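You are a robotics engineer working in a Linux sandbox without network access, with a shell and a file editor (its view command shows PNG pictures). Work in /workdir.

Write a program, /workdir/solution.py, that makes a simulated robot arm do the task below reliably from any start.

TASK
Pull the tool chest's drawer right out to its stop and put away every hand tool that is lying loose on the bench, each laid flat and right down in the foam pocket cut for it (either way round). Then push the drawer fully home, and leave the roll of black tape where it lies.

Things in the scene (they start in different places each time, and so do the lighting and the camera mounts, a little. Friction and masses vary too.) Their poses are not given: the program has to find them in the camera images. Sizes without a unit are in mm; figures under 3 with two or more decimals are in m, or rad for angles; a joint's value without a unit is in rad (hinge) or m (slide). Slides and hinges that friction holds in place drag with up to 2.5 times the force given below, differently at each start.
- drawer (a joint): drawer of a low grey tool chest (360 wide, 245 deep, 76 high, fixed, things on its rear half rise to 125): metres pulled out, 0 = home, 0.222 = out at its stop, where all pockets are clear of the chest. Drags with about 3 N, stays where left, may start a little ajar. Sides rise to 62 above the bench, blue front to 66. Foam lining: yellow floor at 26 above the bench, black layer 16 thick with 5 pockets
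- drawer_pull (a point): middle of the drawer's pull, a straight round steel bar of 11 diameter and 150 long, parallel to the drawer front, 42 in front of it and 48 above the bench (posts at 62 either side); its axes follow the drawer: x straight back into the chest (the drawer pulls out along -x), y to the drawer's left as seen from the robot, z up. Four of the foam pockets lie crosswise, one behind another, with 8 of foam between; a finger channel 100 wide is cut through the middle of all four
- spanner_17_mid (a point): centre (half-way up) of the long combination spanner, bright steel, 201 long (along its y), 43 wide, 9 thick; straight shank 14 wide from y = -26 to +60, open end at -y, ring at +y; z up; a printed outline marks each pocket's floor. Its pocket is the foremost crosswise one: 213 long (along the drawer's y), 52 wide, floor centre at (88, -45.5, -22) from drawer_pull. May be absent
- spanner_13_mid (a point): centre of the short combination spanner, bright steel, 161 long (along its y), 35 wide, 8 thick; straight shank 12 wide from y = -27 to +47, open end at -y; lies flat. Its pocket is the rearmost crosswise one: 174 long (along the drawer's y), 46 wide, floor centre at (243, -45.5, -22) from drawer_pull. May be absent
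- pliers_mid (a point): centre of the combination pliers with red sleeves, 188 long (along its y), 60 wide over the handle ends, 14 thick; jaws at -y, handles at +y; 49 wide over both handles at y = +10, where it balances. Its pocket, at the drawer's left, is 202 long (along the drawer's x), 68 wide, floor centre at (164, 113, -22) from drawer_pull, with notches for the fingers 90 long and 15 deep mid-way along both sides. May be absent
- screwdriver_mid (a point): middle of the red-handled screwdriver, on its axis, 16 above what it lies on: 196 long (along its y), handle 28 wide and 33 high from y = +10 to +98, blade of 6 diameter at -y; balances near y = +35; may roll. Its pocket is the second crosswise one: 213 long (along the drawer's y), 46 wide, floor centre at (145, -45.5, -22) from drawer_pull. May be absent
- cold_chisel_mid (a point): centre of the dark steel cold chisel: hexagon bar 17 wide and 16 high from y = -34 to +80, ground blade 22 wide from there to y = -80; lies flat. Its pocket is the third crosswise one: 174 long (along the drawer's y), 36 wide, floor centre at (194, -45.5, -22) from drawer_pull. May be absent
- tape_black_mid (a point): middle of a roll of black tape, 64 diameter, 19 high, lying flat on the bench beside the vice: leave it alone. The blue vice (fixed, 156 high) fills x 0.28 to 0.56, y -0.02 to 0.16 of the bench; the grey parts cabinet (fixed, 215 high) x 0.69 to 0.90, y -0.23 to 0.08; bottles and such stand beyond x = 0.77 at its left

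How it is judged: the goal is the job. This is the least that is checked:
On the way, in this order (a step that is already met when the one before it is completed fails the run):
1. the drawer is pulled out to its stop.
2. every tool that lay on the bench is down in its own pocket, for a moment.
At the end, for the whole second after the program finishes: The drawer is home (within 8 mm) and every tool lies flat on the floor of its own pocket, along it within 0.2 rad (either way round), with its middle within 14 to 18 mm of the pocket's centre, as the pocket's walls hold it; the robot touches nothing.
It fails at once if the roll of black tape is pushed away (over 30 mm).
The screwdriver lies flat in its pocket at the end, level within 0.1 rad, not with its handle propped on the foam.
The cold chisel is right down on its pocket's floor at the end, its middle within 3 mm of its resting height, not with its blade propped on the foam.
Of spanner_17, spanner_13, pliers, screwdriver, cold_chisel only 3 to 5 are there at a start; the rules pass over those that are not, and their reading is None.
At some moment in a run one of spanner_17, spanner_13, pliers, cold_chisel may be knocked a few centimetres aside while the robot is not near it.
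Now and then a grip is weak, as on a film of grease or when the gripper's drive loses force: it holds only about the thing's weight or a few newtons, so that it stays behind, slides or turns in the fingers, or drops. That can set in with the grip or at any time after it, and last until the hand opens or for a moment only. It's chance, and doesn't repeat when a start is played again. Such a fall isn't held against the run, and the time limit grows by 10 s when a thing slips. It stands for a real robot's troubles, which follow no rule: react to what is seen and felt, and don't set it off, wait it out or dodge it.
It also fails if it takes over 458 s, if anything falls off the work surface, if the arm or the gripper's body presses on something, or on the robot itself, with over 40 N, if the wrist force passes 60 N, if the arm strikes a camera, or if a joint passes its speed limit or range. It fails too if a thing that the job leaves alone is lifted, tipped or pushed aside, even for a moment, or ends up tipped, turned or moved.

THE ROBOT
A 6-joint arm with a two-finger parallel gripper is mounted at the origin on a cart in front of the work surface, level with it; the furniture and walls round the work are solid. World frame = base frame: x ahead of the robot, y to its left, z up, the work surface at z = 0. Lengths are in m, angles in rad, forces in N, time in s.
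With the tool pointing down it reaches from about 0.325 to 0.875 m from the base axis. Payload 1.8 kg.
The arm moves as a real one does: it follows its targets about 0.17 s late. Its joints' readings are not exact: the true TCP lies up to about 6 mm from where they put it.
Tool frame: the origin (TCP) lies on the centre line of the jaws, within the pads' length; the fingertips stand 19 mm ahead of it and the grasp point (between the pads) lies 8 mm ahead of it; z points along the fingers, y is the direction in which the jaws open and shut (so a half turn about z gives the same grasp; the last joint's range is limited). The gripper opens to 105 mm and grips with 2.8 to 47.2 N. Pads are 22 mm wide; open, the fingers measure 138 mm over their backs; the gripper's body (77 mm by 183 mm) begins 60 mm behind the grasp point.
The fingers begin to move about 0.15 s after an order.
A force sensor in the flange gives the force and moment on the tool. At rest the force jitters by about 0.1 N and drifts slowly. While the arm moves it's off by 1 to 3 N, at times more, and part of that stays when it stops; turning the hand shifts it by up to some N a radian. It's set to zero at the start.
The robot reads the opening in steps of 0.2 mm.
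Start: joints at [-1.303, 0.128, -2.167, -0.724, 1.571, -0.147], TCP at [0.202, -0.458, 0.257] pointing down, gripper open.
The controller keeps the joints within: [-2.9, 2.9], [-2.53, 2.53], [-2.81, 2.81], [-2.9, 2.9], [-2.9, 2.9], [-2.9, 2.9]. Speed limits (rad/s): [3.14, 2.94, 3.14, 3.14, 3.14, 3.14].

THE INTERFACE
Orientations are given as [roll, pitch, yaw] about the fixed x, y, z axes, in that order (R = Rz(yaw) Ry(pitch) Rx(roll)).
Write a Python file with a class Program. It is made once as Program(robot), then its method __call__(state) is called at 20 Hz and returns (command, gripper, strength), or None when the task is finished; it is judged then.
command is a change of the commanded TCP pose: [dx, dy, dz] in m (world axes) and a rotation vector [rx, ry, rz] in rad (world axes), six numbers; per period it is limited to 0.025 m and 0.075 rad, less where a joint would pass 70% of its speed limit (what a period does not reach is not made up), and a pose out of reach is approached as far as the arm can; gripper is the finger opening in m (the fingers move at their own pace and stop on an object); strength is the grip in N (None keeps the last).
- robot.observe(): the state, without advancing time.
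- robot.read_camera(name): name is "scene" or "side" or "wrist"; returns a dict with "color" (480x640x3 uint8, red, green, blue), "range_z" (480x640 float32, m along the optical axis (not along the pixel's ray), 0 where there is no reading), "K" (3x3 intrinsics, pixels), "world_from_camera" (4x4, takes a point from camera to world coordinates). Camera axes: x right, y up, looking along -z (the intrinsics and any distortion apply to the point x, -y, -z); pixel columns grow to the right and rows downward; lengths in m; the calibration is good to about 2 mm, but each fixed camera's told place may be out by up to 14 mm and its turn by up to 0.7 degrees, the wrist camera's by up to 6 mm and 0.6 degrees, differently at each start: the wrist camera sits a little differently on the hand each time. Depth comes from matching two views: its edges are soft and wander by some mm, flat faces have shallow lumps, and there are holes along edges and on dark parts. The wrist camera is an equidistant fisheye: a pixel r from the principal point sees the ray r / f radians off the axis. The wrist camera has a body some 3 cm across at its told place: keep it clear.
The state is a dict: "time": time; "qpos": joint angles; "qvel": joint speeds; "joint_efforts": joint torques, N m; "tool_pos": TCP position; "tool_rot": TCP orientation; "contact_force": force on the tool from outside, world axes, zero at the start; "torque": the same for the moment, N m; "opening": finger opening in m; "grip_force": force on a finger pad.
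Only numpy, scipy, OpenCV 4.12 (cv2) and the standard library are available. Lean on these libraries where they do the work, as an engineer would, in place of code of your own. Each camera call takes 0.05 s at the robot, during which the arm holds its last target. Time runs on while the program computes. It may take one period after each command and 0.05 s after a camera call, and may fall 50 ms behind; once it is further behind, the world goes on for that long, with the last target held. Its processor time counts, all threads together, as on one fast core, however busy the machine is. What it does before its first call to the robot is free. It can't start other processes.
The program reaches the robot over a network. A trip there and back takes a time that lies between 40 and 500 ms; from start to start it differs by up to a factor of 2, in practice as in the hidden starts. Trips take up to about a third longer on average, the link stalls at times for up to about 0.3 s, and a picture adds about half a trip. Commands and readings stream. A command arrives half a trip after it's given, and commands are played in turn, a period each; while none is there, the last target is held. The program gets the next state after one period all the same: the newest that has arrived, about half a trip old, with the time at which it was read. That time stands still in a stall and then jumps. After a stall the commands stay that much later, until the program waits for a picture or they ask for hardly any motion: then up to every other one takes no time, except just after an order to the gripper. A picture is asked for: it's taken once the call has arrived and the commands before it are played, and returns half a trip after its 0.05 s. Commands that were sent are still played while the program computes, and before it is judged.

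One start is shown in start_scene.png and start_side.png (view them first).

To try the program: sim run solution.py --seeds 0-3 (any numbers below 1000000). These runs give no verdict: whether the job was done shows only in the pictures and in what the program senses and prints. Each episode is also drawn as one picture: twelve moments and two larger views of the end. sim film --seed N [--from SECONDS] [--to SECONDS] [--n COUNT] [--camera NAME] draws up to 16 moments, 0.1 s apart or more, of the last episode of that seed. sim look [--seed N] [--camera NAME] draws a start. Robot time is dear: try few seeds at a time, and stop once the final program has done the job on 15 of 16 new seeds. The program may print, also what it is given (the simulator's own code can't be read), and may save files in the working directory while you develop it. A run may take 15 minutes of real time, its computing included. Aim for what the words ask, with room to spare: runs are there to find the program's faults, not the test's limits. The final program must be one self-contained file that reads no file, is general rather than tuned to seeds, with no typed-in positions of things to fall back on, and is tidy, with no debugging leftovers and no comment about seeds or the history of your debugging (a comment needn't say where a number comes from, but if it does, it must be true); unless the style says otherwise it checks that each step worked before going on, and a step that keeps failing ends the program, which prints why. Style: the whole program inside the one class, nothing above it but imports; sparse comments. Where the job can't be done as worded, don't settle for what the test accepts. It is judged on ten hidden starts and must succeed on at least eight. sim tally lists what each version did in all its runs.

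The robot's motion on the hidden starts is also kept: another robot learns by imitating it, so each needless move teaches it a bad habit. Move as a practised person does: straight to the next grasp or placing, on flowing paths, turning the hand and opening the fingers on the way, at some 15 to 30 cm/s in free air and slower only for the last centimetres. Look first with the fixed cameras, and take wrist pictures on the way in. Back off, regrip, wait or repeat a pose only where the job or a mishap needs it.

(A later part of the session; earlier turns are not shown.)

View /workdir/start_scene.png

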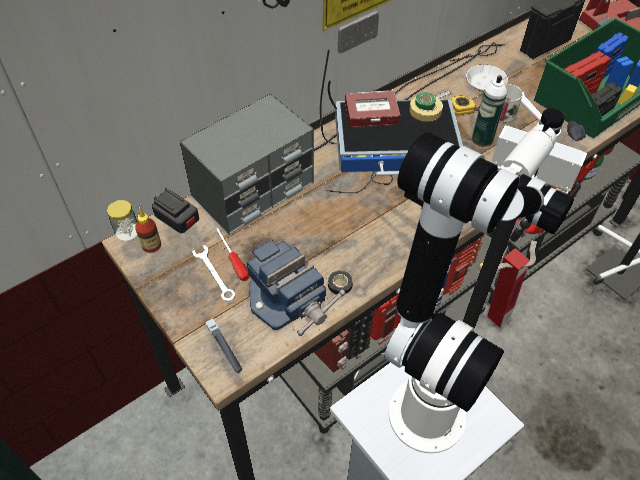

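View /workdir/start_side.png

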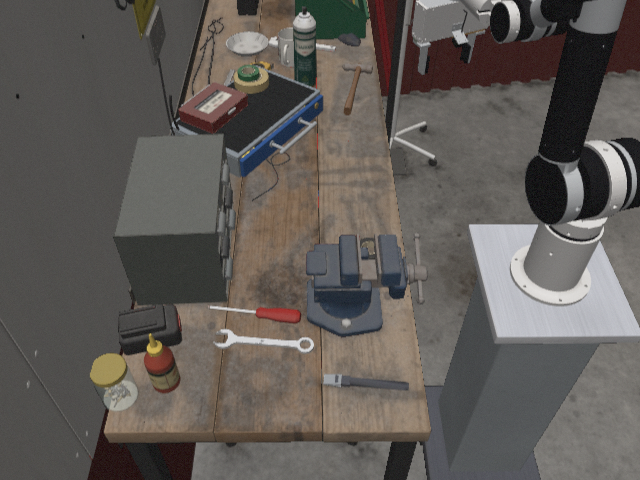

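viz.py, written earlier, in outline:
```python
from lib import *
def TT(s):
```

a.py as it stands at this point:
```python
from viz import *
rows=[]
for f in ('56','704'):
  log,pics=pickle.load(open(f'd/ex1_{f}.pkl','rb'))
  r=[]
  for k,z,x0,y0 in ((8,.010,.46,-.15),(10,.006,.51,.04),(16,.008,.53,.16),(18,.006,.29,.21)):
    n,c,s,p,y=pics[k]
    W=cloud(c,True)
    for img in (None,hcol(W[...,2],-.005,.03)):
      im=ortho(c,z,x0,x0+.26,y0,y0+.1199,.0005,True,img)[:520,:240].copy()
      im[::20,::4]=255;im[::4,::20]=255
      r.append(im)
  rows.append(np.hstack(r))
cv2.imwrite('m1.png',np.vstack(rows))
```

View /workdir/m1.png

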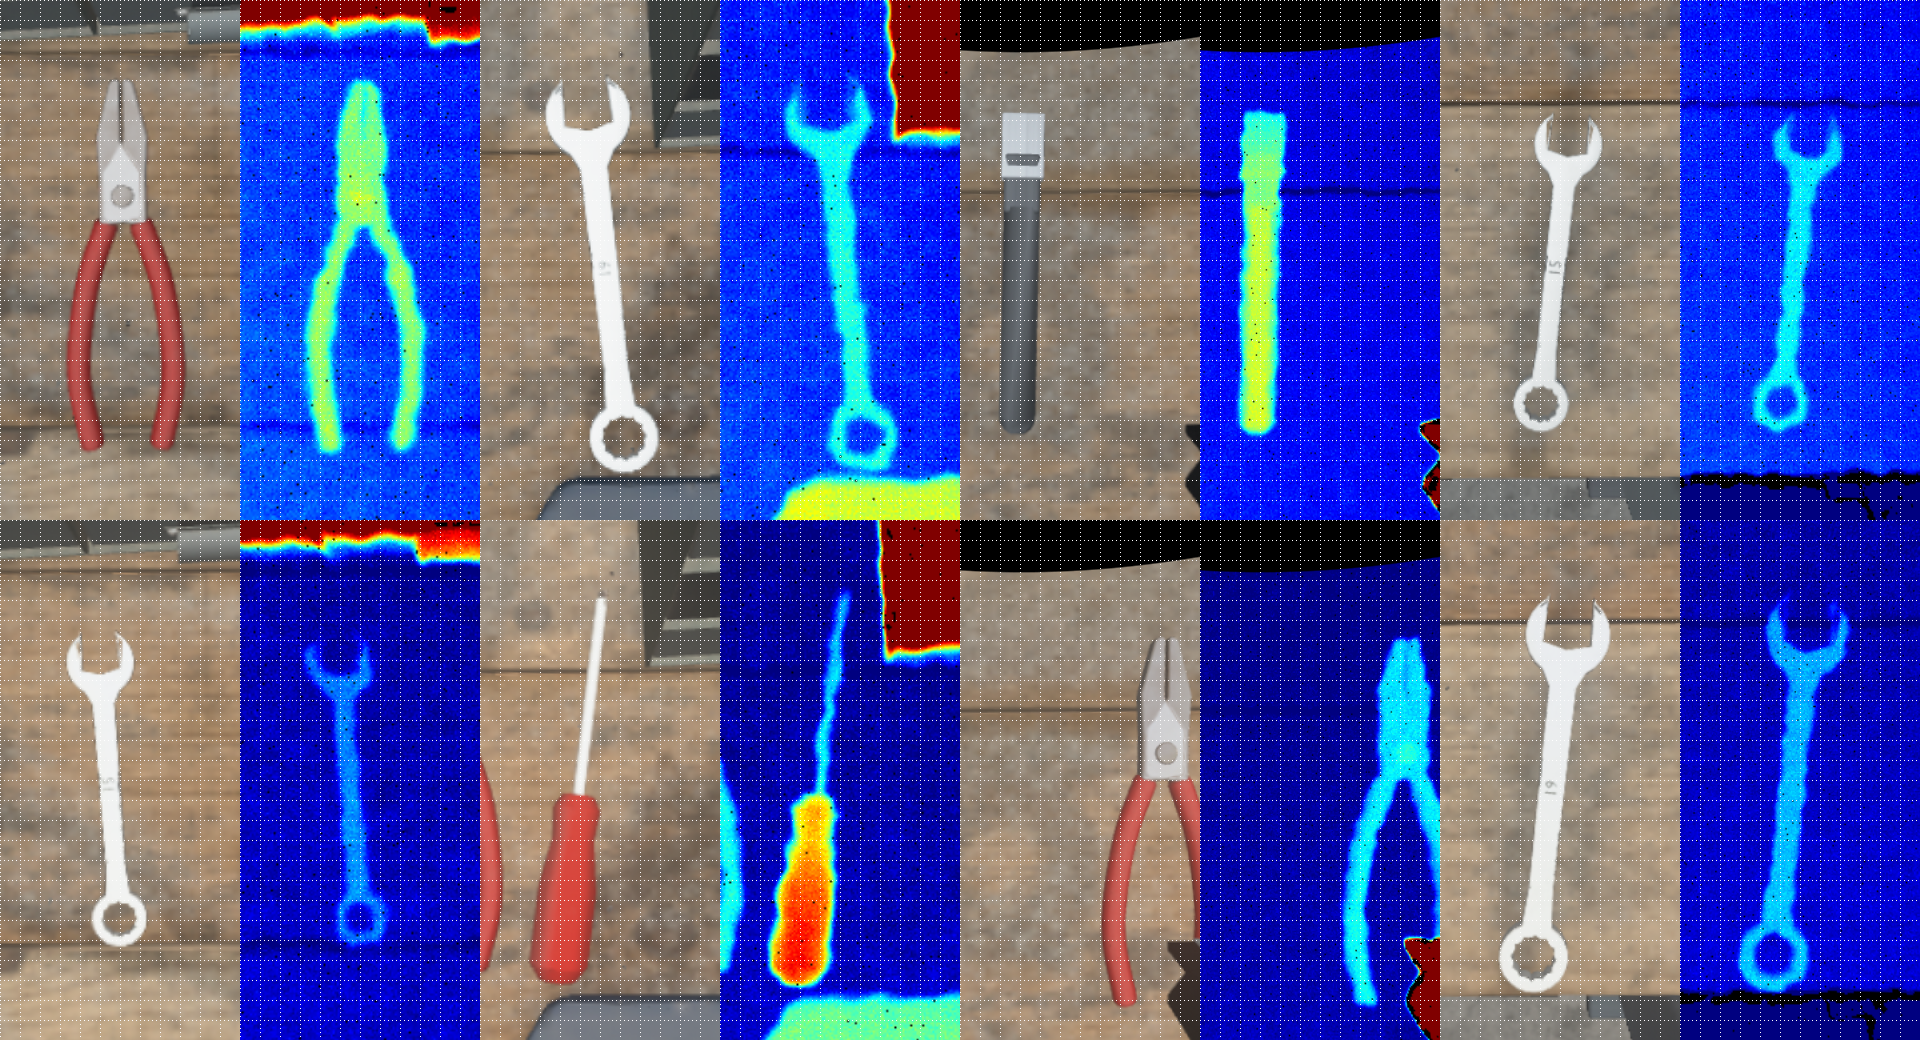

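```bash
cd /workdir; cat > a.py <<'E'
from viz import *
from scipy import ndimage as nd
out=[]
for f,k,z,cx,cy,name in (('56',8,.009,.585,-.09,'pl'),('56',10,.006,.63,.1,'s17'),('56',16,.010,.65,.25,'ch'),('56',18,.005,.41,.27,'s13'),('704',10,.014,.63,.11,'sd'),('704',18,.006,.40,.27,'s17')):
    log,pics=pickle.load(open(f'd/ex1_{f}.pkl','rb'))
    n,c,s,p,y=pics[k];W=cloud(c,True);H=np.nan_to_num(W[...,2]).astype('f4')
    res=.0005
    h=ortho(c,0,cx-.12,cx+.12,cy-.04,cy+.04,res,True,H);z0=np.median(h)
    h=ortho(c,z+z0,cx-.12,cx+.12,cy-.04,cy+.04,res,True,H)-z0
    im=ortho(c,z+z0,cx-.12,cx+.12,cy-.04,cy+.04,res,True).astype('f4')
    b,g,r=im.transpose(2,0,1)
    m=((b>.92*r)|(r>2*g))&(nd.maximum_filter(h,9)>.003)&(h<.04)
    l,_=nd.label(nd.binary_closing(m,iterations=2));m=l==np.argmax(np.bincount(l[l>0]))
    P=np.argwhere(m)*.5;mu=P.mean(0);u=np.linalg.eigh(np.cov(P.T))[1][:,1];u*=np.sign(u[0]);v=np.array([-u[1],u[0]])
    a=(P-mu)@u;w=(P-mu)@v;mid=(a.min()+a.max())/2;a-=mid
    print(name,'len',a.max()-a.min(),'w',w.min(),w.max(),'centroid',-mid)
    hh=h[m]*1000
    print(' '.join('%d:[%.1f %.1f|%.0f h%.1f]'%(t,w[q].min(),w[q].max(),q.sum()/8,np.percentile(hh[q],80)) for t in range(-100,101,8) if (q:=abs(a-t)<1).any()))
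    print('col',np.percentile(im[m][:,::-1],[10,50,90],axis=0).round().tolist())
E
python3 a.py
```

```text
pl len 183.9296913203948 w -28.918335793764985 29.10716376186066 centroid 3.736507578028302
-92:[-4.4 4.1|2 h4.7] -84:[-7.6 6.9|14 h10.2] -76:[-9.2 8.8|15 h10.8] -68:[-11.4 11.2|20 h10.9] -60:[-12.0 11.5|24 h11.0] -52:[-11.6 11.4|23 h11.1] -44:[-11.2 11.3|23 h11.8] -36:[-10.9 11.1|22 h12.5] -28:[-11.0 11.0|22 h11.8] -20:[-14.7 14.8|23 h11.0] -12:[-17.8 17.7|24 h11.1] -4:[-20.4 20.6|24 h10.9] 4:[-23.1 23.0|24 h11.7] 12:[-24.7 24.8|22 h11.6] 20:[-25.8 26.2|22 h11.6] 28:[-27.0 27.1|22 h11.9] 36:[-28.1 27.9|22 h11.3] 44:[-28.7 28.3|22 h11.5] 52:[-28.9 28.7|22 h11.3] 60:[-28.5 28.5|22 h11.4] 68:[-27.6 27.4|23 h11.5] 76:[-25.8 25.8|23 h11.4] 84:[-23.9 24.1|23 h11.8] 92:[-21.5 21.0|6 h10.2]
col [[139.0, 53.0, 50.0], [177.0, 80.0, 76.0], [204.0, 203.0, 203.0]]
s17 len 218.25616775411345 w -41.577948730015926 29.803452265044715 centroid 18.51360951043005
-100:[-22.2 19.4|19 h6.2] -92:[-22.8 19.4|19 h7.3] -84:[-20.4 17.3|38 h7.4] -76:[-14.4 11.2|24 h7.7] -68:[-8.0 6.0|14 h7.5] -60:[-7.2 6.3|14 h7.2] -52:[-6.8 6.4|14 h7.4] -44:[-6.4 6.8|14 h8.0] -36:[-6.4 7.1|14 h7.7] -28:[-5.6 7.0|13 h7.9] -20:[-5.2 7.4|13 h8.1] -12:[-5.2 7.8|13 h8.1] -4:[-4.8 8.2|13 h8.2] 4:[-4.5 8.6|13 h8.1] 12:[-4.1 8.5|13 h7.9] 20:[-3.7 8.8|13 h8.3] 28:[-3.8 9.2|13 h8.1] 36:[-3.4 9.2|13 h8.2] 44:[-4.0 10.1|15 h7.8] 52:[-6.6 14.9|20 h8.2] 60:[-11.8 20.8|18 h7.8] 68:[-12.9 21.3|15 h7.6] 76:[-11.4 19.2|27 h7.8] 84:[-21.6 10.6|12 h4.4] 92:[-34.2 29.6|64 h14.1] 100:[-39.9 29.0|68 h14.8]
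col [[93.0, 104.0, 116.0], [237.0, 240.0, 240.0], [244.0, 245.0, 245.0]]
ch len 159.9838135174466 w -11.019230810118339 11.062688233506986 centroid -3.4270949529488206
-76:[-10.7 10.9|22 h10.1] -68:[-11.0 10.5|22 h11.4] -60:[-10.3 10.7|22 h12.4] -52:[-10.7 10.4|22 h13.5] -44:[-9.0 8.6|18 h13.4] -36:[-8.8 8.7|18 h13.6] -28:[-8.6 8.9|18 h15.3] -20:[-8.9 9.1|18 h15.5] -12:[-8.8 8.8|18 h15.6] -4:[-8.6 8.9|18 h15.6] 4:[-8.4 8.6|18 h15.6] 12:[-8.8 8.8|18 h15.4] 20:[-8.6 8.4|18 h15.8] 28:[-8.4 8.6|17 h15.5] 36:[-8.7 8.3|18 h16.2] 44:[-8.6 8.5|18 h15.8] 52:[-8.9 8.6|18 h16.1] 60:[-8.7 8.3|18 h16.1] 68:[-9.0 9.0|18 h16.0] 76:[-7.9 8.6|16 h15.7]
col [[69.0, 72.0, 75.0], [94.0, 98.0, 103.0], [194.0, 201.0, 208.0]]
s13 len 158.7941847807119 w -17.161495990564983 17.176824468482966 centroid -0.411090771066128
-76:[-13.7 13.5|6 h2.5] -68:[-17.0 16.9|16 h6.3] -60:[-16.1 16.2|29 h6.5] -52:[-12.3 11.8|23 h7.1] -44:[-5.9 6.2|12 h7.2] -36:[-5.5 6.1|12 h7.0] -28:[-5.7 6.0|12 h7.0] -20:[-5.4 5.9|12 h7.3] -12:[-5.9 5.7|12 h7.5] -4:[-5.5 5.5|11 h7.1] 4:[-5.7 5.4|11 h7.3] 12:[-5.5 5.6|11 h7.5] 20:[-6.5 5.1|12 h7.8] 28:[-5.3 5.4|11 h7.5] 36:[-4.9 5.3|11 h7.8] 44:[-5.6 5.6|12 h7.6] 52:[-9.6 9.0|17 h7.5] 60:[-13.3 13.4|16 h7.4] 68:[-13.6 13.6|15 h7.4] 76:[-9.7 9.4|18 h7.5]
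col [[149.0, 147.0, 144.0], [225.0, 229.0, 229.0], [234.0, 237.0, 238.0]]
sd len 191.50101581892736 w -13.949786127707933 13.828422414586946 centroid 34.01982968797121
-92:[-2.5 2.1|5 h8.7] -84:[-2.6 2.6|5 h8.2] -76:[-2.5 2.5|5 h9.3] -68:[-2.3 2.4|5 h9.5] -60:[-2.7 2.4|5 h10.2] -52:[-2.3 2.3|5 h9.9] -44:[-2.5 2.2|5 h9.5] -36:[-2.5 2.2|5 h10.4] -28:[-2.5 2.0|5 h11.0] -20:[-2.2 2.0|4 h11.2] -12:[-2.3 2.2|5 h10.9] -4:[-2.4 1.8|4 h12.1] 4:[-8.3 7.8|16 h19.0] 12:[-10.1 10.6|21 h22.7] 20:[-8.6 10.0|18 h22.1] 28:[-10.0 10.1|20 h22.4] 36:[-11.6 11.6|23 h24.0] 44:[-13.2 12.5|26 h25.1] 52:[-13.8 13.4|27 h26.2] 60:[-13.5 13.7|27 h27.2] 68:[-13.9 13.8|28 h28.1] 76:[-13.6 13.7|27 h27.8] 84:[-13.3 13.6|27 h28.6] 92:[-10.3 9.9|20 h26.8]
col [[166.0, 63.0, 55.0], [213.0, 74.0, 65.0], [236.0, 236.0, 233.0]]
s17 len 199.2021591569369 w -21.383610302023996 21.019687620376995 centroid -1.2479683315734817
-100:[10.9 11.4|0 h1.6] -92:[-18.9 18.3|11 h5.6] -84:[-21.2 20.7|19 h7.7] -76:[-20.8 20.5|25 h7.5] -68:[-17.4 16.8|34 h8.1] -60:[-10.0 9.6|19 h8.1] -52:[-7.1 6.9|14 h8.0] -44:[-7.1 6.9|14 h8.5] -36:[-6.9 6.8|14 h8.6] -28:[-7.0 6.7|14 h8.4] -20:[-7.0 6.6|14 h8.5] -12:[-6.7 6.5|13 h8.8] -4:[-6.4 6.3|13 h8.8] 4:[-6.5 6.6|13 h8.5] 12:[-6.1 6.4|13 h8.6] 20:[-6.3 6.4|13 h8.8] 28:[-6.3 6.3|13 h8.6] 36:[-6.1 6.2|13 h9.0] 44:[-6.1 6.1|13 h9.0] 52:[-6.3 6.4|13 h9.1] 60:[-6.9 7.3|15 h9.1] 68:[-12.5 12.2|24 h9.0] 76:[-16.1 16.1|16 h8.9] 84:[-16.9 17.3|15 h9.1] 92:[-14.0 14.7|29 h8.8] 100:[-3.6 2.4|2 h6.2]
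col [[200.0, 198.0, 193.0], [234.0, 236.0, 235.0], [236.0, 238.0, 239.0]]
```

```bash
cd /workdir; cat > ex2.py <<'E'
import numpy as np, pickle, time, os, sys
import cv2
from scipy.spatial.transform import Rotation as Rot
def cloud(c,fish=False):
    K=c['K'];v,u=np.mgrid[:480,:640]
    x=(u-K[0,2])/K[0,0];y=(v-K[1,2])/K[1,1]
    if fish:
        r=np.hypot(x,y)+1e-9;s=np.tan(np.minimum(r,1.5))/r;x=x*s;y=y*s
    z=c['range_z'];P=np.stack([x*z,-y*z,-z],-1);T=c['world_from_camera']
    W=P@T[:3,:3].T+T[:3,3];W[z==0]=np.nan
    return W
def TT(s):
    T=np.eye(4);T[:3,:3]=Rot.from_euler('xyz',s['tool_rot']).as_matrix();T[:3,3]=s['tool_pos'];return T
def meas(c,s):
    W=cloud(c,True).reshape(-1,3);m=np.isfinite(W[:,0]);T=TT(s);P=(W[m]-T[:3,3])@T[:3,:3]
    P=P[P[:,2]<.03]*1000;h=s['opening']*500
    t=np.zeros(3)
    for it in range(8):
        Q=P-t;x,y,z=Q.T;g=max(7-it*1.5,1.5);r=[]
        for sg in (1,-1):
            a=sg*y-h
            r.append([np.median(x[(abs(x-11)<g)&(a>2)&(a<7)&(z>-21)&(z<11)])-11,
             sg*(np.median(a[(abs(a-8.5)<g)&(x>-3)&(x<8)&(z>-49)&(z<-31)])-8.5),
             np.median(z[(abs(z+26)<g)&(a>3)&(a<7.5)&(abs(x)<9)])+26])
        r=np.array(r);t+=r.mean(0)
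    return t/1000
class Program:
    def __init__(s, robot):
        s.r=robot; s.g=s.run(); s.log=[]; s.pics=[]; s.w=0.105;s.tag='';s.f=12
    def __call__(s, st):
        s.st=st
        c=next(s.g,None)
        if c is None:
            pickle.dump((s.log,s.pics),open('/workdir/d/ex2_%d.pkl'%int(s.pics[0][1]['color'].sum()%1000),'wb')); return None
        s.log.append((st,s.p.copy(),s.tag))
        return c,s.w,s.f
    def go(s,p,yaw,v=.25):
        p0,y0=s.p.copy(),s.yaw;p=np.array(p)
        n=int(max(np.linalg.norm(p-p0)/v,abs(yaw-y0)/.9,.3)*1.5*20)+1
        for i in range(1,n+1):
            t=i/n;t=t*t*(3-2*t);q=p0+(p-p0)*t;y=y0+(yaw-y0)*t
            c=np.r_[q-s.p,0,0,y-s.yaw];s.p,s.yaw=q,y;yield c
    def wait(s,n):
        for i in range(n): yield np.zeros(6)
    def pic(s,n='wrist'):
        c=s.r.read_camera(n);s.pics.append((n,c,s.r.observe(),s.p.copy(),s.yaw));return c
    def creep(s,d,v,lim,n):
        f0=s.st['contact_force'];o=s.st['opening']
        for i in range(n):
            if (f0-s.st['contact_force'])@d>lim or s.st['opening']>o+.004: break
            s.p=s.p+d*v/20;yield np.r_[d*v/20,0,0,0]
        yield from s.wait(16)
    def world(s,c):
        W=cloud(c,True);W=W-TT(s.st)[:3,:3]@s.t
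        V=W[:270].reshape(-1,3);V=V[abs(V[:,2])<.012];o=s.p[:2]
        A=np.c_[V[:,:2]-o,np.ones(len(V))];m=np.ones(len(V),bool)
        for g in (.004,.002,.0015,.0015): k=np.linalg.lstsq(A[m],V[m,2],rcond=None)[0];m=abs(A@k-V[:,2])<g
        W[...,2]-=(W[...,:2]-o)@k[:2]+k[2];print('plane',k);s.dz=k[2]
        return W
    def run(s):
        s.p=s.st['tool_pos'].copy();s.yaw=s.st['tool_rot'][2]
        s.t=meas(s.pic(),s.st);print(s.t)
        s.w=.036
        yield from s.go([.54,-.40,.15],.96);yield from s.wait(20);s.p=s.st['tool_pos'].copy()
        c=s.pic();W=s.world(c);r,g,b=c['color'].astype(float).transpose(2,0,1)
        B=W[(b>1.6*r)&(b>60)&(W[...,2]>.062)&(W[...,2]<.07)][:,:2]
        ey=np.linalg.eigh(np.cov(B.T))[1][:,1];ey*=np.sign(ey[1]);ex=np.array([ey[1],-ey[0]])
        x0=np.median(B@ex);X=W[...,:2]@ex-x0;Y=W[...,:2]@ey
        m=(X<-.035)&(X>-.07)&(W[...,2]>.045)&(W[...,2]<.058)&(r>130)&(b>r*.95)
        bx=np.median(X[m]);by=np.percentile(Y[m],99.5)-.074
        ch=np.percentile(X[(W[...,2]>.072)&(W[...,2]<.08)&(X>0)&(X<.1)&(Y>by)&(Y<by+.15)],1)
        print('bar',bx,'chest',ch-bx,'front',np.percentile(B@ex-x0-bx,[1,99]))
        P=ex*(x0+bx)+ey*by;yaw=np.arctan2(ey[1],ey[0]);print(P,yaw)
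        ex=np.r_[ex,0];ey=np.r_[ey,0];P=np.r_[P,s.dz];Z=np.array([0,0,1.])
        yield from s.go(P+Z*.09,yaw);yield from s.go(P+Z*.056,yaw,.08)
        s.tag='close';s.w=0;yield from s.wait(20)
        s.tag='pull';D=.222-(ch-bx-.058)
        yield from s.go(s.p-ex*(D-.012),yaw,.15);yield from s.wait(10)
        s.tag='stop';yield from s.creep(-ex,.006,16,120)
        yield from s.go(s.p+ex*.002,yaw)
        s.tag='open';s.w=.036;yield from s.wait(12);s.tag=''
        P=s.p*[1,1,0];print('open at',P)
        yield from s.go(P+Z*.18,yaw);yield from s.wait(6);s.pic()
        s.w=.014
        for x,y,z,a in ((.088,-.045,.17,0),(.243,-.045,.17,0),(.243,-.045,.11,0),(.164,.113,.17,-np.pi/2)):
            yield from s.go(P+ex*x+ey*y+Z*z,yaw+a);yield from s.wait(6);s.pic()
        s.pic('side');s.pic('scene')
        yield from s.go([.57,-.1,.24],0);yield from s.go([.55,.21,.24],0);yield from s.go([.53,.2,.12],0);yield from s.wait(20)
        s.world(s.pic());s.pic('side')
        yield from s.go([.53,.2,.024+s.dz],0,.1);yield from s.wait(10)
        s.tag='touch';yield from s.creep(-Z,.003,10,80);s.tag=''
        yield from s.go([.53,.2,.3],0);yield from s.go([.53,.5,.55],0);yield from s.wait(6);s.pic('side')
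        yield from s.go([.53,.5,.55],1.57);yield from s.wait(6);s.pic('side')
E
sim run ex2.py --seeds 4; ls d | grep ex2
```

```text
seed 4: stopped at 32.70 s: the arm or the gripper's body pressed on something with over 40 N (gripper body/arm wrist3 on bench_vice_c4) (32.7 s, 0.23 s of it while the program computed)
  peaks (forces smoothed over 0.04 s; joint_speed as a share of its limit): {'wrist_N': 43.35, 'joint_speed': 0.32}
  printed:
    [0.0011048  0.00075541 0.00430208]
    plane [-0.00479968  0.00298466 -0.00464498]
    bar -0.04679870780251072 chest 0.0711122373995951 front [0.04205222 0.05306269]
    [ 0.55352304 -0.40314576] 0.8798837988595569
    open at [ 0.39038272 -0.2682497   0.        ]
    plane [-0.00871335  0.0015926  -0.0039776 ]
seed 4 drawn, picture: /workdir/pics/film_11_4.png
1 run
```

```bash
cd /workdir; sed -i 's/s.go(\[.55,.21,.24\],0)/s.go([.45,.29,.24],0)/; s/\[.53,.2,/[.43,.29,/g' ex2.py; sim run ex2.py --seeds 4; ls d | grep ex2; cat > a.py <<'E'
from viz import *
import glob
log,pics=pickle.load(open(glob.glob('d/ex2*')[0],'rb'))
for s,p,t in log:
    if t in('close','open') or (t in('stop','touch','pull') and round(s['time']*20)%2==0): print(t,round(s['time'],2),p*1000,(s['tool_pos']-p)*1000,s['contact_force'].round(1),round(s['opening']*1000,1),round(s['grip_force'],1))
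ims=[p[1]['color'][...,::-1] for p in pics[1:]]
while len(ims)%3: ims.append(ims[0]*0)
cv2.imwrite('m1.png',np.vstack([np.hstack(ims[i:i+3]) for i in range(0,len(ims),3)]))
E
python3 a.py
```

View /workdir/m1.png

```text
seed 4: ran (46.06 s, 0.19 s of it while the program computed)
  peaks (forces smoothed over 0.04 s; joint_speed as a share of its limit): {'wrist_N': 54.33, 'joint_speed': 0.39}
  printed:
    [0.0011048  0.00075541 0.00430208]
    plane [-0.00479978  0.00298488 -0.00464498]
    bar -0.0467988643787679 chest 0.07111100087313599 front [0.04205866 0.05306177]
    [ 0.55352376 -0.40314582] 0.8798885305778126
    open at [ 0.39038185 -0.26824974  0.        ]
    plane [-0.00836977  0.00035598 -0.00368256]
seed 4 drawn, picture: /workdir/pics/film_12_4.png
1 run
ex2_212.pkl
close 6.69 [ 553.5238 -403.1458   51.355 ] [ 0.5482 -0.3973 28.1711] [6.9 0.3 0.4] 36.0 0.0
close 6.74 [ 553.5238 -403.1458   51.355 ] [ 0.6247 -0.4774 25.0571] [6.4 0.9 0.7] 36.0 0.0
close 6.79 [ 553.5238 -403.1458   51.355 ] [ 0.5048 -0.3462 21.0264] [ 6.1  0.5 -0.2] 36.0 0.0
close 6.85 [ 553.5238 -403.1458   51.355 ] [ 0.2238 -0.1145 15.8025] [ 6.5  0.7 -0.1] 36.0 0.0
close 6.89 [ 553.5238 -403.1458   51.355 ] [ 0.0117  0.0804 12.0763] [6.8 0.8 0.4] 36.0 0.0
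close 6.93 [ 553.5238 -403.1458   51.355 ] [-0.156   0.2409  8.6539] [7.4 1.2 0.3] 36.0 0.0
close 6.99 [ 553.5238 -403.1458   51.355 ] [-0.3465  0.4014  4.5859] [7.3 0.4 0. ] 36.0 0.0
close 7.04 [ 553.5238 -403.1458   51.355 ] [-0.4446  0.5102  1.9588] [6.6 0.5 0.1] 36.0 0.0
close 7.09 [ 553.5238 -403.1458   51.355 ] [-0.4733  0.5323  0.2947] [ 6.5  0.2 -0.2] 36.0 0.0
close 7.14 [ 553.5238 -403.1458   51.355 ] [-0.411   0.4599 -0.4122] [ 6.8  0.5 -0.2] 36.0 0.0
close 7.19 [ 553.5238 -403.1458   51.355 ] [-0.2263  0.3073 -0.3987] [6.6 0.3 0.2] 33.0 0.0
close 7.24 [ 553.5238 -403.1458   51.355 ] [-0.0125  0.1116 -0.0939] [6.8 0.4 0.3] 25.5 0.0
close 7.29 [ 553.5238 -403.1458   51.355 ] [ 0.0509  0.0448 -0.0345] [6.9 0.2 0.3] 16.9 0.0
close 7.34 [ 553.5238 -403.1458   51.355 ] [0.1033 0.0022 0.0254] [10.3 -1.8 -0.8] 10.7 11.5
close 7.39 [ 553.5238 -403.1458   51.355 ] [0.1127 0.0017 0.0133] [ 9.1 -1.4 -3.2] 10.7 12.0
close 7.43 [ 553.5238 -403.1458   51.355 ] [ 0.1187 -0.0028  0.031 ] [ 9.2 -1.1 -2.8] 10.7 12.0
close 7.47 [ 553.5238 -403.1458   51.355 ] [ 0.1105 -0.0052  0.0264] [ 9.2 -1.1 -2.9] 10.7 12.0
close 7.54 [ 553.5238 -403.1458   51.355 ] [ 0.1192 -0.01    0.0356] [ 9.2 -1.4 -2.9] 10.7 12.0
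close 7.59 [ 553.5238 -403.1458   51.355 ] [ 0.1038 -0.0118  0.0283] [ 8.9 -1.6 -3. ] 10.7 12.0
close 7.64 [ 553.5238 -403.1458   51.355 ] [ 0.1135 -0.0274  0.0485] [ 9.  -1.  -2.8] 10.7 12.0
pull 7.69 [ 553.244  -402.9145   51.355 ] [ 0.3806 -0.2465  0.0157] [ 9.4 -1.4 -2.8] 10.7 12.0
pull 7.79 [ 551.0912 -401.1345   51.355 ] [ 2.5494 -2.0209  0.037 ] [ 9.4 -1.  -2.7] 10.7 12.0
pull 7.89 [ 547.0039 -397.7547   51.355 ] [ 6.6357 -5.4044  0.0299] [ 9.1 -1.1 -3.2] 10.7 12.0
pull 7.99 [ 541.2094 -392.9636   51.355 ] [ 12.4296 -10.1928   0.0407] [ 9.1 -1.2 -2.8] 10.7 12.0
pull 8.09 [ 533.9356 -386.9491   51.355 ] [ 19.6872 -16.2147   0.0254] [ 9.2 -1.1 -3. ] 10.7 12.0
pull 8.18 [ 525.4099 -379.8995   51.355 ] [ 28.2353 -23.2572   0.0367] [ 7.2  0.5 -3.8] 10.7 12.0
pull 8.22 [ 520.7488 -376.0454   51.355 ] [ 32.8851 -27.1239   0.0334] [ 5.6  2.1 -4.9] 10.7 12.0
pull 8.29 [ 515.86   -372.0031   51.355 ] [ 37.357  -30.8066   0.0394] [11.6 -4.1 -3.1] 10.7 12.0
pull 8.39 [ 505.5135 -363.4479   51.355 ] [ 45.2809 -37.3002  -0.0325] [10.7 -6.1  4.3] 10.7 12.0
pull 8.49 [ 494.598  -354.4223   51.355 ] [ 50.9777 -41.8893   0.0375] [ 8.3 -7.9  3.9] 10.7 12.0
pull 8.58 [ 483.3411 -345.1143   51.355 ] [ 55.9781 -45.8863   0.1075] [  6.8 -11.1   2.8] 10.7 12.0
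pull 8.69 [ 471.9704 -335.7123   51.355 ] [ 58.6295 -47.9389   0.1734] [  6.  -12.7   2.7] 10.7 12.0
pull 8.79 [ 460.7135 -326.4044   51.355 ] [ 60.7715 -49.5112   0.2662] [  3.3 -15.2   3. ] 10.7 12.0
pull 8.89 [ 449.798  -317.3788   51.355 ] [ 61.7249 -50.1028   0.3666] [  1.  -17.5   3. ] 10.7 12.0
pull 8.99 [ 439.4515 -308.8236   51.355 ] [ 61.469  -49.7209   0.4506] [ -0.7 -19.4   2.5] 10.7 12.0
pull 9.07 [ 429.9016 -300.9272   51.355 ] [ 61.8997 -49.9897   0.5283] [  1.1 -18.    3.5] 10.7 12.0
pull 9.19 [ 421.3759 -293.8776   51.355 ] [ 57.4457 -46.1509   0.631 ] [  0.8 -17.3   3.4] 10.7 12.0
pull 9.28 [ 414.1021 -287.8631   51.355 ] [ 54.5507 -43.665    0.7311] [  2.4 -17.    2.9] 10.7 12.0
pull 9.39 [ 408.3076 -283.0719   51.355 ] [ 48.6584 -38.6422   0.8163] [  2.4 -16.    4.4] 10.7 12.0
pull 9.49 [ 404.2203 -279.6922   51.355 ] [ 42.484  -33.4293   0.922 ] [  2.6 -15.2   4.8] 10.7 12.0
pull 9.59 [ 402.0675 -277.9122   51.355 ] [ 35.1018 -27.2064   0.986 ] [  2.1 -15.    5.8] 10.7 12.0
pull 9.69 [ 401.7877 -277.6809   51.355 ] [ 26.8255 -20.2577   1.0774] [  3.2 -14.5   6.3] 10.7 12.0
pull 9.79 [ 401.7877 -277.6809   51.355 ] [ 19.4311 -14.0984   1.13  ] [  3.5 -14.2   7. ] 10.7 12.0
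pull 9.89 [ 401.7877 -277.6809   51.355 ] [13.4811 -9.0769  1.1733] [  2.6 -13.5   7.7] 10.7 12.0
pull 9.98 [ 401.7877 -277.6809   51.355 ] [ 9.4551 -5.7146  1.2072] [  3.6 -13.5   8.2] 10.7 12.0
pull 10.08 [ 401.7877 -277.6809   51.355 ] [ 6.8092 -3.4886  1.2271] [  2.8 -11.9   8. ] 10.7 12.0
stop 10.19 [ 401.5565 -277.4897   51.355 ] [ 5.9809 -2.8041  1.2347] [  3.3 -12.5   7.9] 10.7 12.0
stop 10.3 [ 401.0941 -277.1073   51.355 ] [ 6.1876 -2.9757  1.254 ] [  3.5 -12.5   7.7] 10.7 12.0
stop 10.39 [ 400.6317 -276.725    51.355 ] [ 6.5728 -3.284   1.2565] [  3.8 -12.7   7.7] 10.7 12.0
stop 10.49 [ 400.1693 -276.3427   51.355 ] [ 7.0098 -3.6223  1.2448] [  3.7 -13.1   7.8] 10.7 12.0
stop 10.58 [ 399.7069 -275.9603   51.355 ] [ 7.4545 -4.0182  1.2527] [  3.7 -12.8   7.6] 10.7 12.0
stop 10.69 [ 399.2445 -275.578    51.355 ] [ 7.7027 -4.2073  1.2588] [  3.6 -12.9   7.8] 10.7 12.0
stop 10.79 [ 398.7821 -275.1956   51.355 ] [ 7.7977 -4.3066  1.262 ] [  3.6 -12.8   7.8] 10.7 12.0
stop 10.89 [ 398.3197 -274.8133   51.355 ] [ 7.8642 -4.3424  1.2627] [  3.5 -12.6   8.9] 10.7 12.0
stop 10.93 [ 398.0885 -274.6221   51.355 ] [ 7.9514 -4.403   1.2618] [  3.8 -12.4   8.4] 10.7 12.0
stop 10.99 [ 397.8573 -274.4309   51.355 ] [ 7.9044 -4.3596  1.2548] [  3.8 -12.    9. ] 10.7 12.0
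stop 11.09 [ 397.3949 -274.0486   51.355 ] [ 7.9351 -4.3799  1.2432] [  4.1 -12.6   9.3] 10.7 12.0
stop 11.19 [ 396.9325 -273.6663   51.355 ] [ 7.9715 -4.4004  1.2542] [  4.  -12.4   9.4] 10.7 12.0
stop 11.28 [ 396.4701 -273.2839   51.355 ] [ 8.0405 -4.4708  1.2709] [  3.7 -12.4   9.9] 10.7 12.0
stop 11.39 [ 396.0077 -272.9016   51.355 ] [ 8.0355 -4.4513  1.2574] [  3.7 -12.   10. ] 10.7 12.0
stop 11.48 [ 395.5453 -272.5192   51.355 ] [ 8.1064 -4.49    1.2616] [  4.4 -11.8  10.1] 10.7 12.0
stop 11.59 [ 395.0829 -272.1369   51.355 ] [ 8.1063 -4.5113  1.2829] [  3.9 -12.   10.7] 10.7 12.0
stop 11.69 [ 394.6205 -271.7545   51.355 ] [ 7.932  -4.3615  1.2834] [  4.1 -12.2   7.9] 10.7 12.0
stop 11.79 [ 394.1581 -271.3722   51.355 ] [ 7.8636 -4.3028  1.295 ] [  4.2 -12.2   8. ] 10.7 12.0
stop 11.88 [ 393.6957 -270.9899   51.355 ] [ 7.9173 -4.3408  1.3014] [  4.1 -12.    8.2] 10.7 12.0
stop 11.98 [ 393.2333 -270.6075   51.355 ] [ 7.937  -4.3456  1.3021] [  4.4 -12.1   8.3] 10.7 12.0
stop 12.09 [ 392.7709 -270.2252   51.355 ] [ 7.9074 -4.2936  1.3016] [  4.5 -11.9   8.3] 10.7 12.0
stop 12.18 [ 392.3085 -269.8428   51.355 ] [ 7.9499 -4.3423  1.3001] [  4.7 -12.1   8.4] 10.7 12.0
stop 12.29 [ 391.8461 -269.4605   51.355 ] [ 7.9201 -4.3182  1.3147] [  4.6 -12.    7.7] 10.7 12.0
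stop 12.39 [ 391.3837 -269.0782   51.355 ] [ 7.9173 -4.3108  1.3064] [  4.5 -11.9   8.5] 10.7 12.0
stop 12.49 [ 390.9213 -268.6958   51.355 ] [ 7.944  -4.3069  1.3231] [  4.4 -11.9   8.1] 10.7 12.0
stop 12.59 [ 390.4589 -268.3135   51.355 ] [ 7.9379 -4.3207  1.3239] [  4.6 -11.6   8.5] 10.7 12.0
stop 12.69 [ 389.9965 -267.9311   51.355 ] [ 7.9478 -4.3056  1.3203] [  4.6 -11.7   8.6] 10.7 12.0
stop 12.78 [ 389.5341 -267.5488   51.355 ] [ 8.0231 -4.374   1.322 ] [  4.6 -11.6   8.4] 10.7 12.0
stop 12.89 [ 389.0717 -267.1664   51.355 ] [ 8.4145 -4.7251  1.4057] [ 13.1 -17.3  -3.5] 10.9 12.0
stop 12.99 [ 388.8405 -266.9753   51.355 ] [ 8.6045 -4.8751  1.4634] [ 17.8 -21.9 -11. ] 10.9 12.0
stop 13.08 [ 388.8405 -266.9753   51.355 ] [ 8.4219 -4.7359  1.503 ] [ 18.9 -22.6 -13.5] 11.3 12.0
stop 13.19 [ 388.8405 -266.9753   51.355 ] [ 7.9209 -4.317   1.496 ] [ 18.7 -22.8 -13.4] 12.7 12.0
stop 13.28 [ 388.8405 -266.9753   51.355 ] [ 7.491  -3.9738  1.4812] [ 18.9 -22.4 -12.9] 13.7 12.0
stop 13.39 [ 388.8405 -266.9753   51.355 ] [ 7.02   -3.5731  1.4882] [ 19.  -22.4 -13.3] 14.9 12.0
stop 13.49 [ 388.8405 -266.9753   51.355 ] [ 6.7573 -3.3662  1.4545] [ 19.1 -22.6 -13.2] 15.5 12.0
stop 13.59 [ 388.8405 -266.9753   51.355 ] [ 6.682  -3.3085  1.4567] [ 18.9 -22.4 -13.1] 15.7 12.0
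stop 13.69 [ 388.8405 -266.9753   51.355 ] [ 6.6912 -3.2888  1.4783] [ 19.3 -22.7 -13.5] 15.9 12.0
stop 13.79 [ 388.8837 -267.011    51.355 ] [ 6.6342 -3.2557  1.4771] [ 19.2 -22.7 -13.5] 15.9 12.0
stop 13.89 [ 389.1734 -267.2506   51.355 ] [ 6.3423 -3.0145  1.4691] [ 19.3 -22.6 -13.2] 15.9 12.0
stop 13.99 [ 389.6112 -267.6125   51.355 ] [ 5.8986 -2.6535  1.4808] [ 19.2 -22.4 -13.3] 15.9 12.0
stop 14.09 [ 390.0489 -267.9745   51.355 ] [ 5.4682 -2.3003  1.4646] [ 19.3 -22.7 -13.4] 15.9 12.0
stop 14.19 [ 390.3387 -268.2141   51.355 ] [ 5.1689 -2.0424  1.462 ] [ 19.4 -22.5 -13.3] 15.9 12.0
open 14.29 [ 390.3819 -268.2497   51.355 ] [ 5.1267 -2.0052  1.4651] [ 19.1 -22.9 -13.5] 15.9 12.0
open 14.34 [ 390.3819 -268.2497   51.355 ] [ 5.1401 -2.0141  1.4836] [ 19.2 -22.7 -13.5] 15.9 12.0
open 14.39 [ 390.3819 -268.2497   51.355 ] [ 5.1242 -2.0135  1.4761] [ 18.7 -22.5 -13.5] 15.9 12.0
open 14.44 [ 390.3819 -268.2497   51.355 ] [ 5.1235 -2.0139  1.469 ] [ 19.3 -22.7 -13.4] 15.9 12.0
open 14.48 [ 390.3819 -268.2497   51.355 ] [ 5.1274 -2.0213  1.4794] [ 19.3 -22.5 -13.5] 15.9 12.0
open 14.54 [ 390.3819 -268.2497   51.355 ] [ 5.1251 -2.0146  1.4656] [ 18.8 -22.5 -13.4] 15.9 12.0
open 14.58 [ 390.3819 -268.2497   51.355 ] [ 5.1248 -2.001   1.4607] [ 19.4 -22.4 -13.3] 15.9 12.0
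open 14.63 [ 390.3819 -268.2497   51.355 ] [ 5.1253 -2.009   1.4669] [ 19.1 -22.5 -13. ] 15.9 12.0
open 14.69 [ 390.3819 -268.2497   51.355 ] [ 5.1272 -2.0217  1.4784] [ 19.1 -22.6 -13.5] 15.9 12.0
open 14.74 [ 390.3819 -268.2497   51.355 ] [ 5.1361 -2.0208  1.4802] [ 18.8 -22.7 -13.4] 15.9 12.0
open 14.79 [ 390.3819 -268.2497   51.355 ] [ 5.2686 -0.8361  1.1386] [ 7.5  2.5 -1.3] 19.1 0.0
open 14.83 [ 390.3819 -268.2497   51.355 ] [ 5.4184 -0.5111  1.1122] [6.8 0.6 0.4] 24.9 0.0
touch 33.81 [430.     290.      20.0174] [-0.2637  0.0359  0.4202] [ 3.9 -1.3  0.4] 14.1 0.0
touch 33.89 [430.     290.      19.7174] [-0.0155  0.1561  0.8885] [ 4.2 -1.7  0.1] 14.1 0.0
touch 33.99 [430.     290.      19.4174] [0.0775 0.2127 1.2586] [ 4.  -1.5  0.2] 14.1 0.0
touch 34.11 [430.     290.      19.1174] [0.1054 0.2207 1.5527] [ 4.1 -1.8 -0.3] 14.1 0.0
touch 34.21 [430.     290.      18.8174] [0.1583 0.2496 1.89  ] [ 3.7 -1.6  0. ] 14.1 0.0
touch 34.31 [430.     290.      18.5174] [-0.0591  0.1318  1.5552] [ 4.2 -1.7  0. ] 14.1 0.0
touch 34.41 [430.     290.      18.2174] [-0.1127  0.1218  1.3872] [ 3.6 -1.9 -0.1] 14.1 0.0
touch 34.51 [430.     290.      17.9174] [-0.2121  0.0544  1.2929] [ 3.9 -1.7 -0.1] 14.1 0.0
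touch 34.6 [430.     290.      17.6174] [-0.2608  0.0371  1.3502] [ 4.  -1.8  0.1] 14.1 0.0
touch 34.71 [430.     290.      17.3174] [-0.3514 -0.0033  1.3263] [ 3.8 -1.7  0.4] 14.1 0.0
touch 34.8 [430.     290.      17.0174] [-0.1455  0.1075  1.4453] [ 3.8 -1.2  0. ] 14.1 0.0
touch 34.9 [430.     290.      16.7174] [0.2793 0.3065 1.6636] [ 3.7 -1.6 -0.1] 14.1 0.0
touch 35.0 [430.     290.      16.4174] [0.1958 0.2531 1.6114] [ 4.1 -1.5 -0.2] 14.1 0.0
touch 35.11 [430.     290.      16.1174] [0.1712 0.0718 1.5498] [ 4.  -1.8 -0.1] 14.1 0.0
touch 35.21 [430.     290.      15.8174] [0.0745 0.0349 1.4867] [ 3.8 -1.8 -0. ] 14.1 0.0
touch 35.31 [430.     290.      15.5174] [-0.0185 -0.0142  1.4586] [ 3.9 -1.9  0. ] 14.1 0.0
touch 35.41 [430.     290.      15.2174] [-0.1078 -0.0438  1.417 ] [ 3.4 -1.6 -0.1] 14.1 0.0
touch 35.51 [430.     290.      14.9174] [-0.2032 -0.0867  1.3716] [ 3.5 -1.6  0.3] 14.1 0.0
touch 35.61 [430.     290.      14.6174] [-0.2224 -0.1071  1.4362] [ 2.2 -2.6  3. ] 14.1 1.6
touch 35.7 [430.     290.      14.3174] [-0.2271 -0.1002  1.6646] [-2.7 -5.3  9.7] 14.1 4.8
touch 35.81 [430.     290.      14.3174] [-0.1977 -0.0894  1.635 ] [-7.6 -7.9 15.5] 14.1 7.9
touch 35.9 [430.     290.      14.3174] [-0.1817 -0.0813  1.6158] [-12.3 -10.2  22.1] 14.1 10.9
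touch 35.99 [430.     290.      14.3174] [-0.1724 -0.0781  1.5839] [-16.7 -12.6  27.6] 14.1 13.8
touch 36.11 [430.     290.      14.3174] [-0.1728 -0.0754  1.5378] [-22.7 -15.3  35.5] 14.1 17.6
touch 36.21 [430.     290.      14.3174] [-0.15   -0.0725  1.5214] [-26.6 -17.8  40. ] 14.1 20.0
touch 36.31 [430.     290.      14.3174] [-0.1464 -0.0654  1.5168] [-27.3 -17.9  40.8] 14.1 20.4
touch 36.41 [430.     290.      14.3174] [-0.155  -0.0693  1.5122] [-27.4 -18.3  40.6] 14.1 20.5
touch 36.51 [430.     290.      14.3174] [-0.1591 -0.0698  1.5047] [-27.3 -18.1  40.9] 14.1 20.5
```

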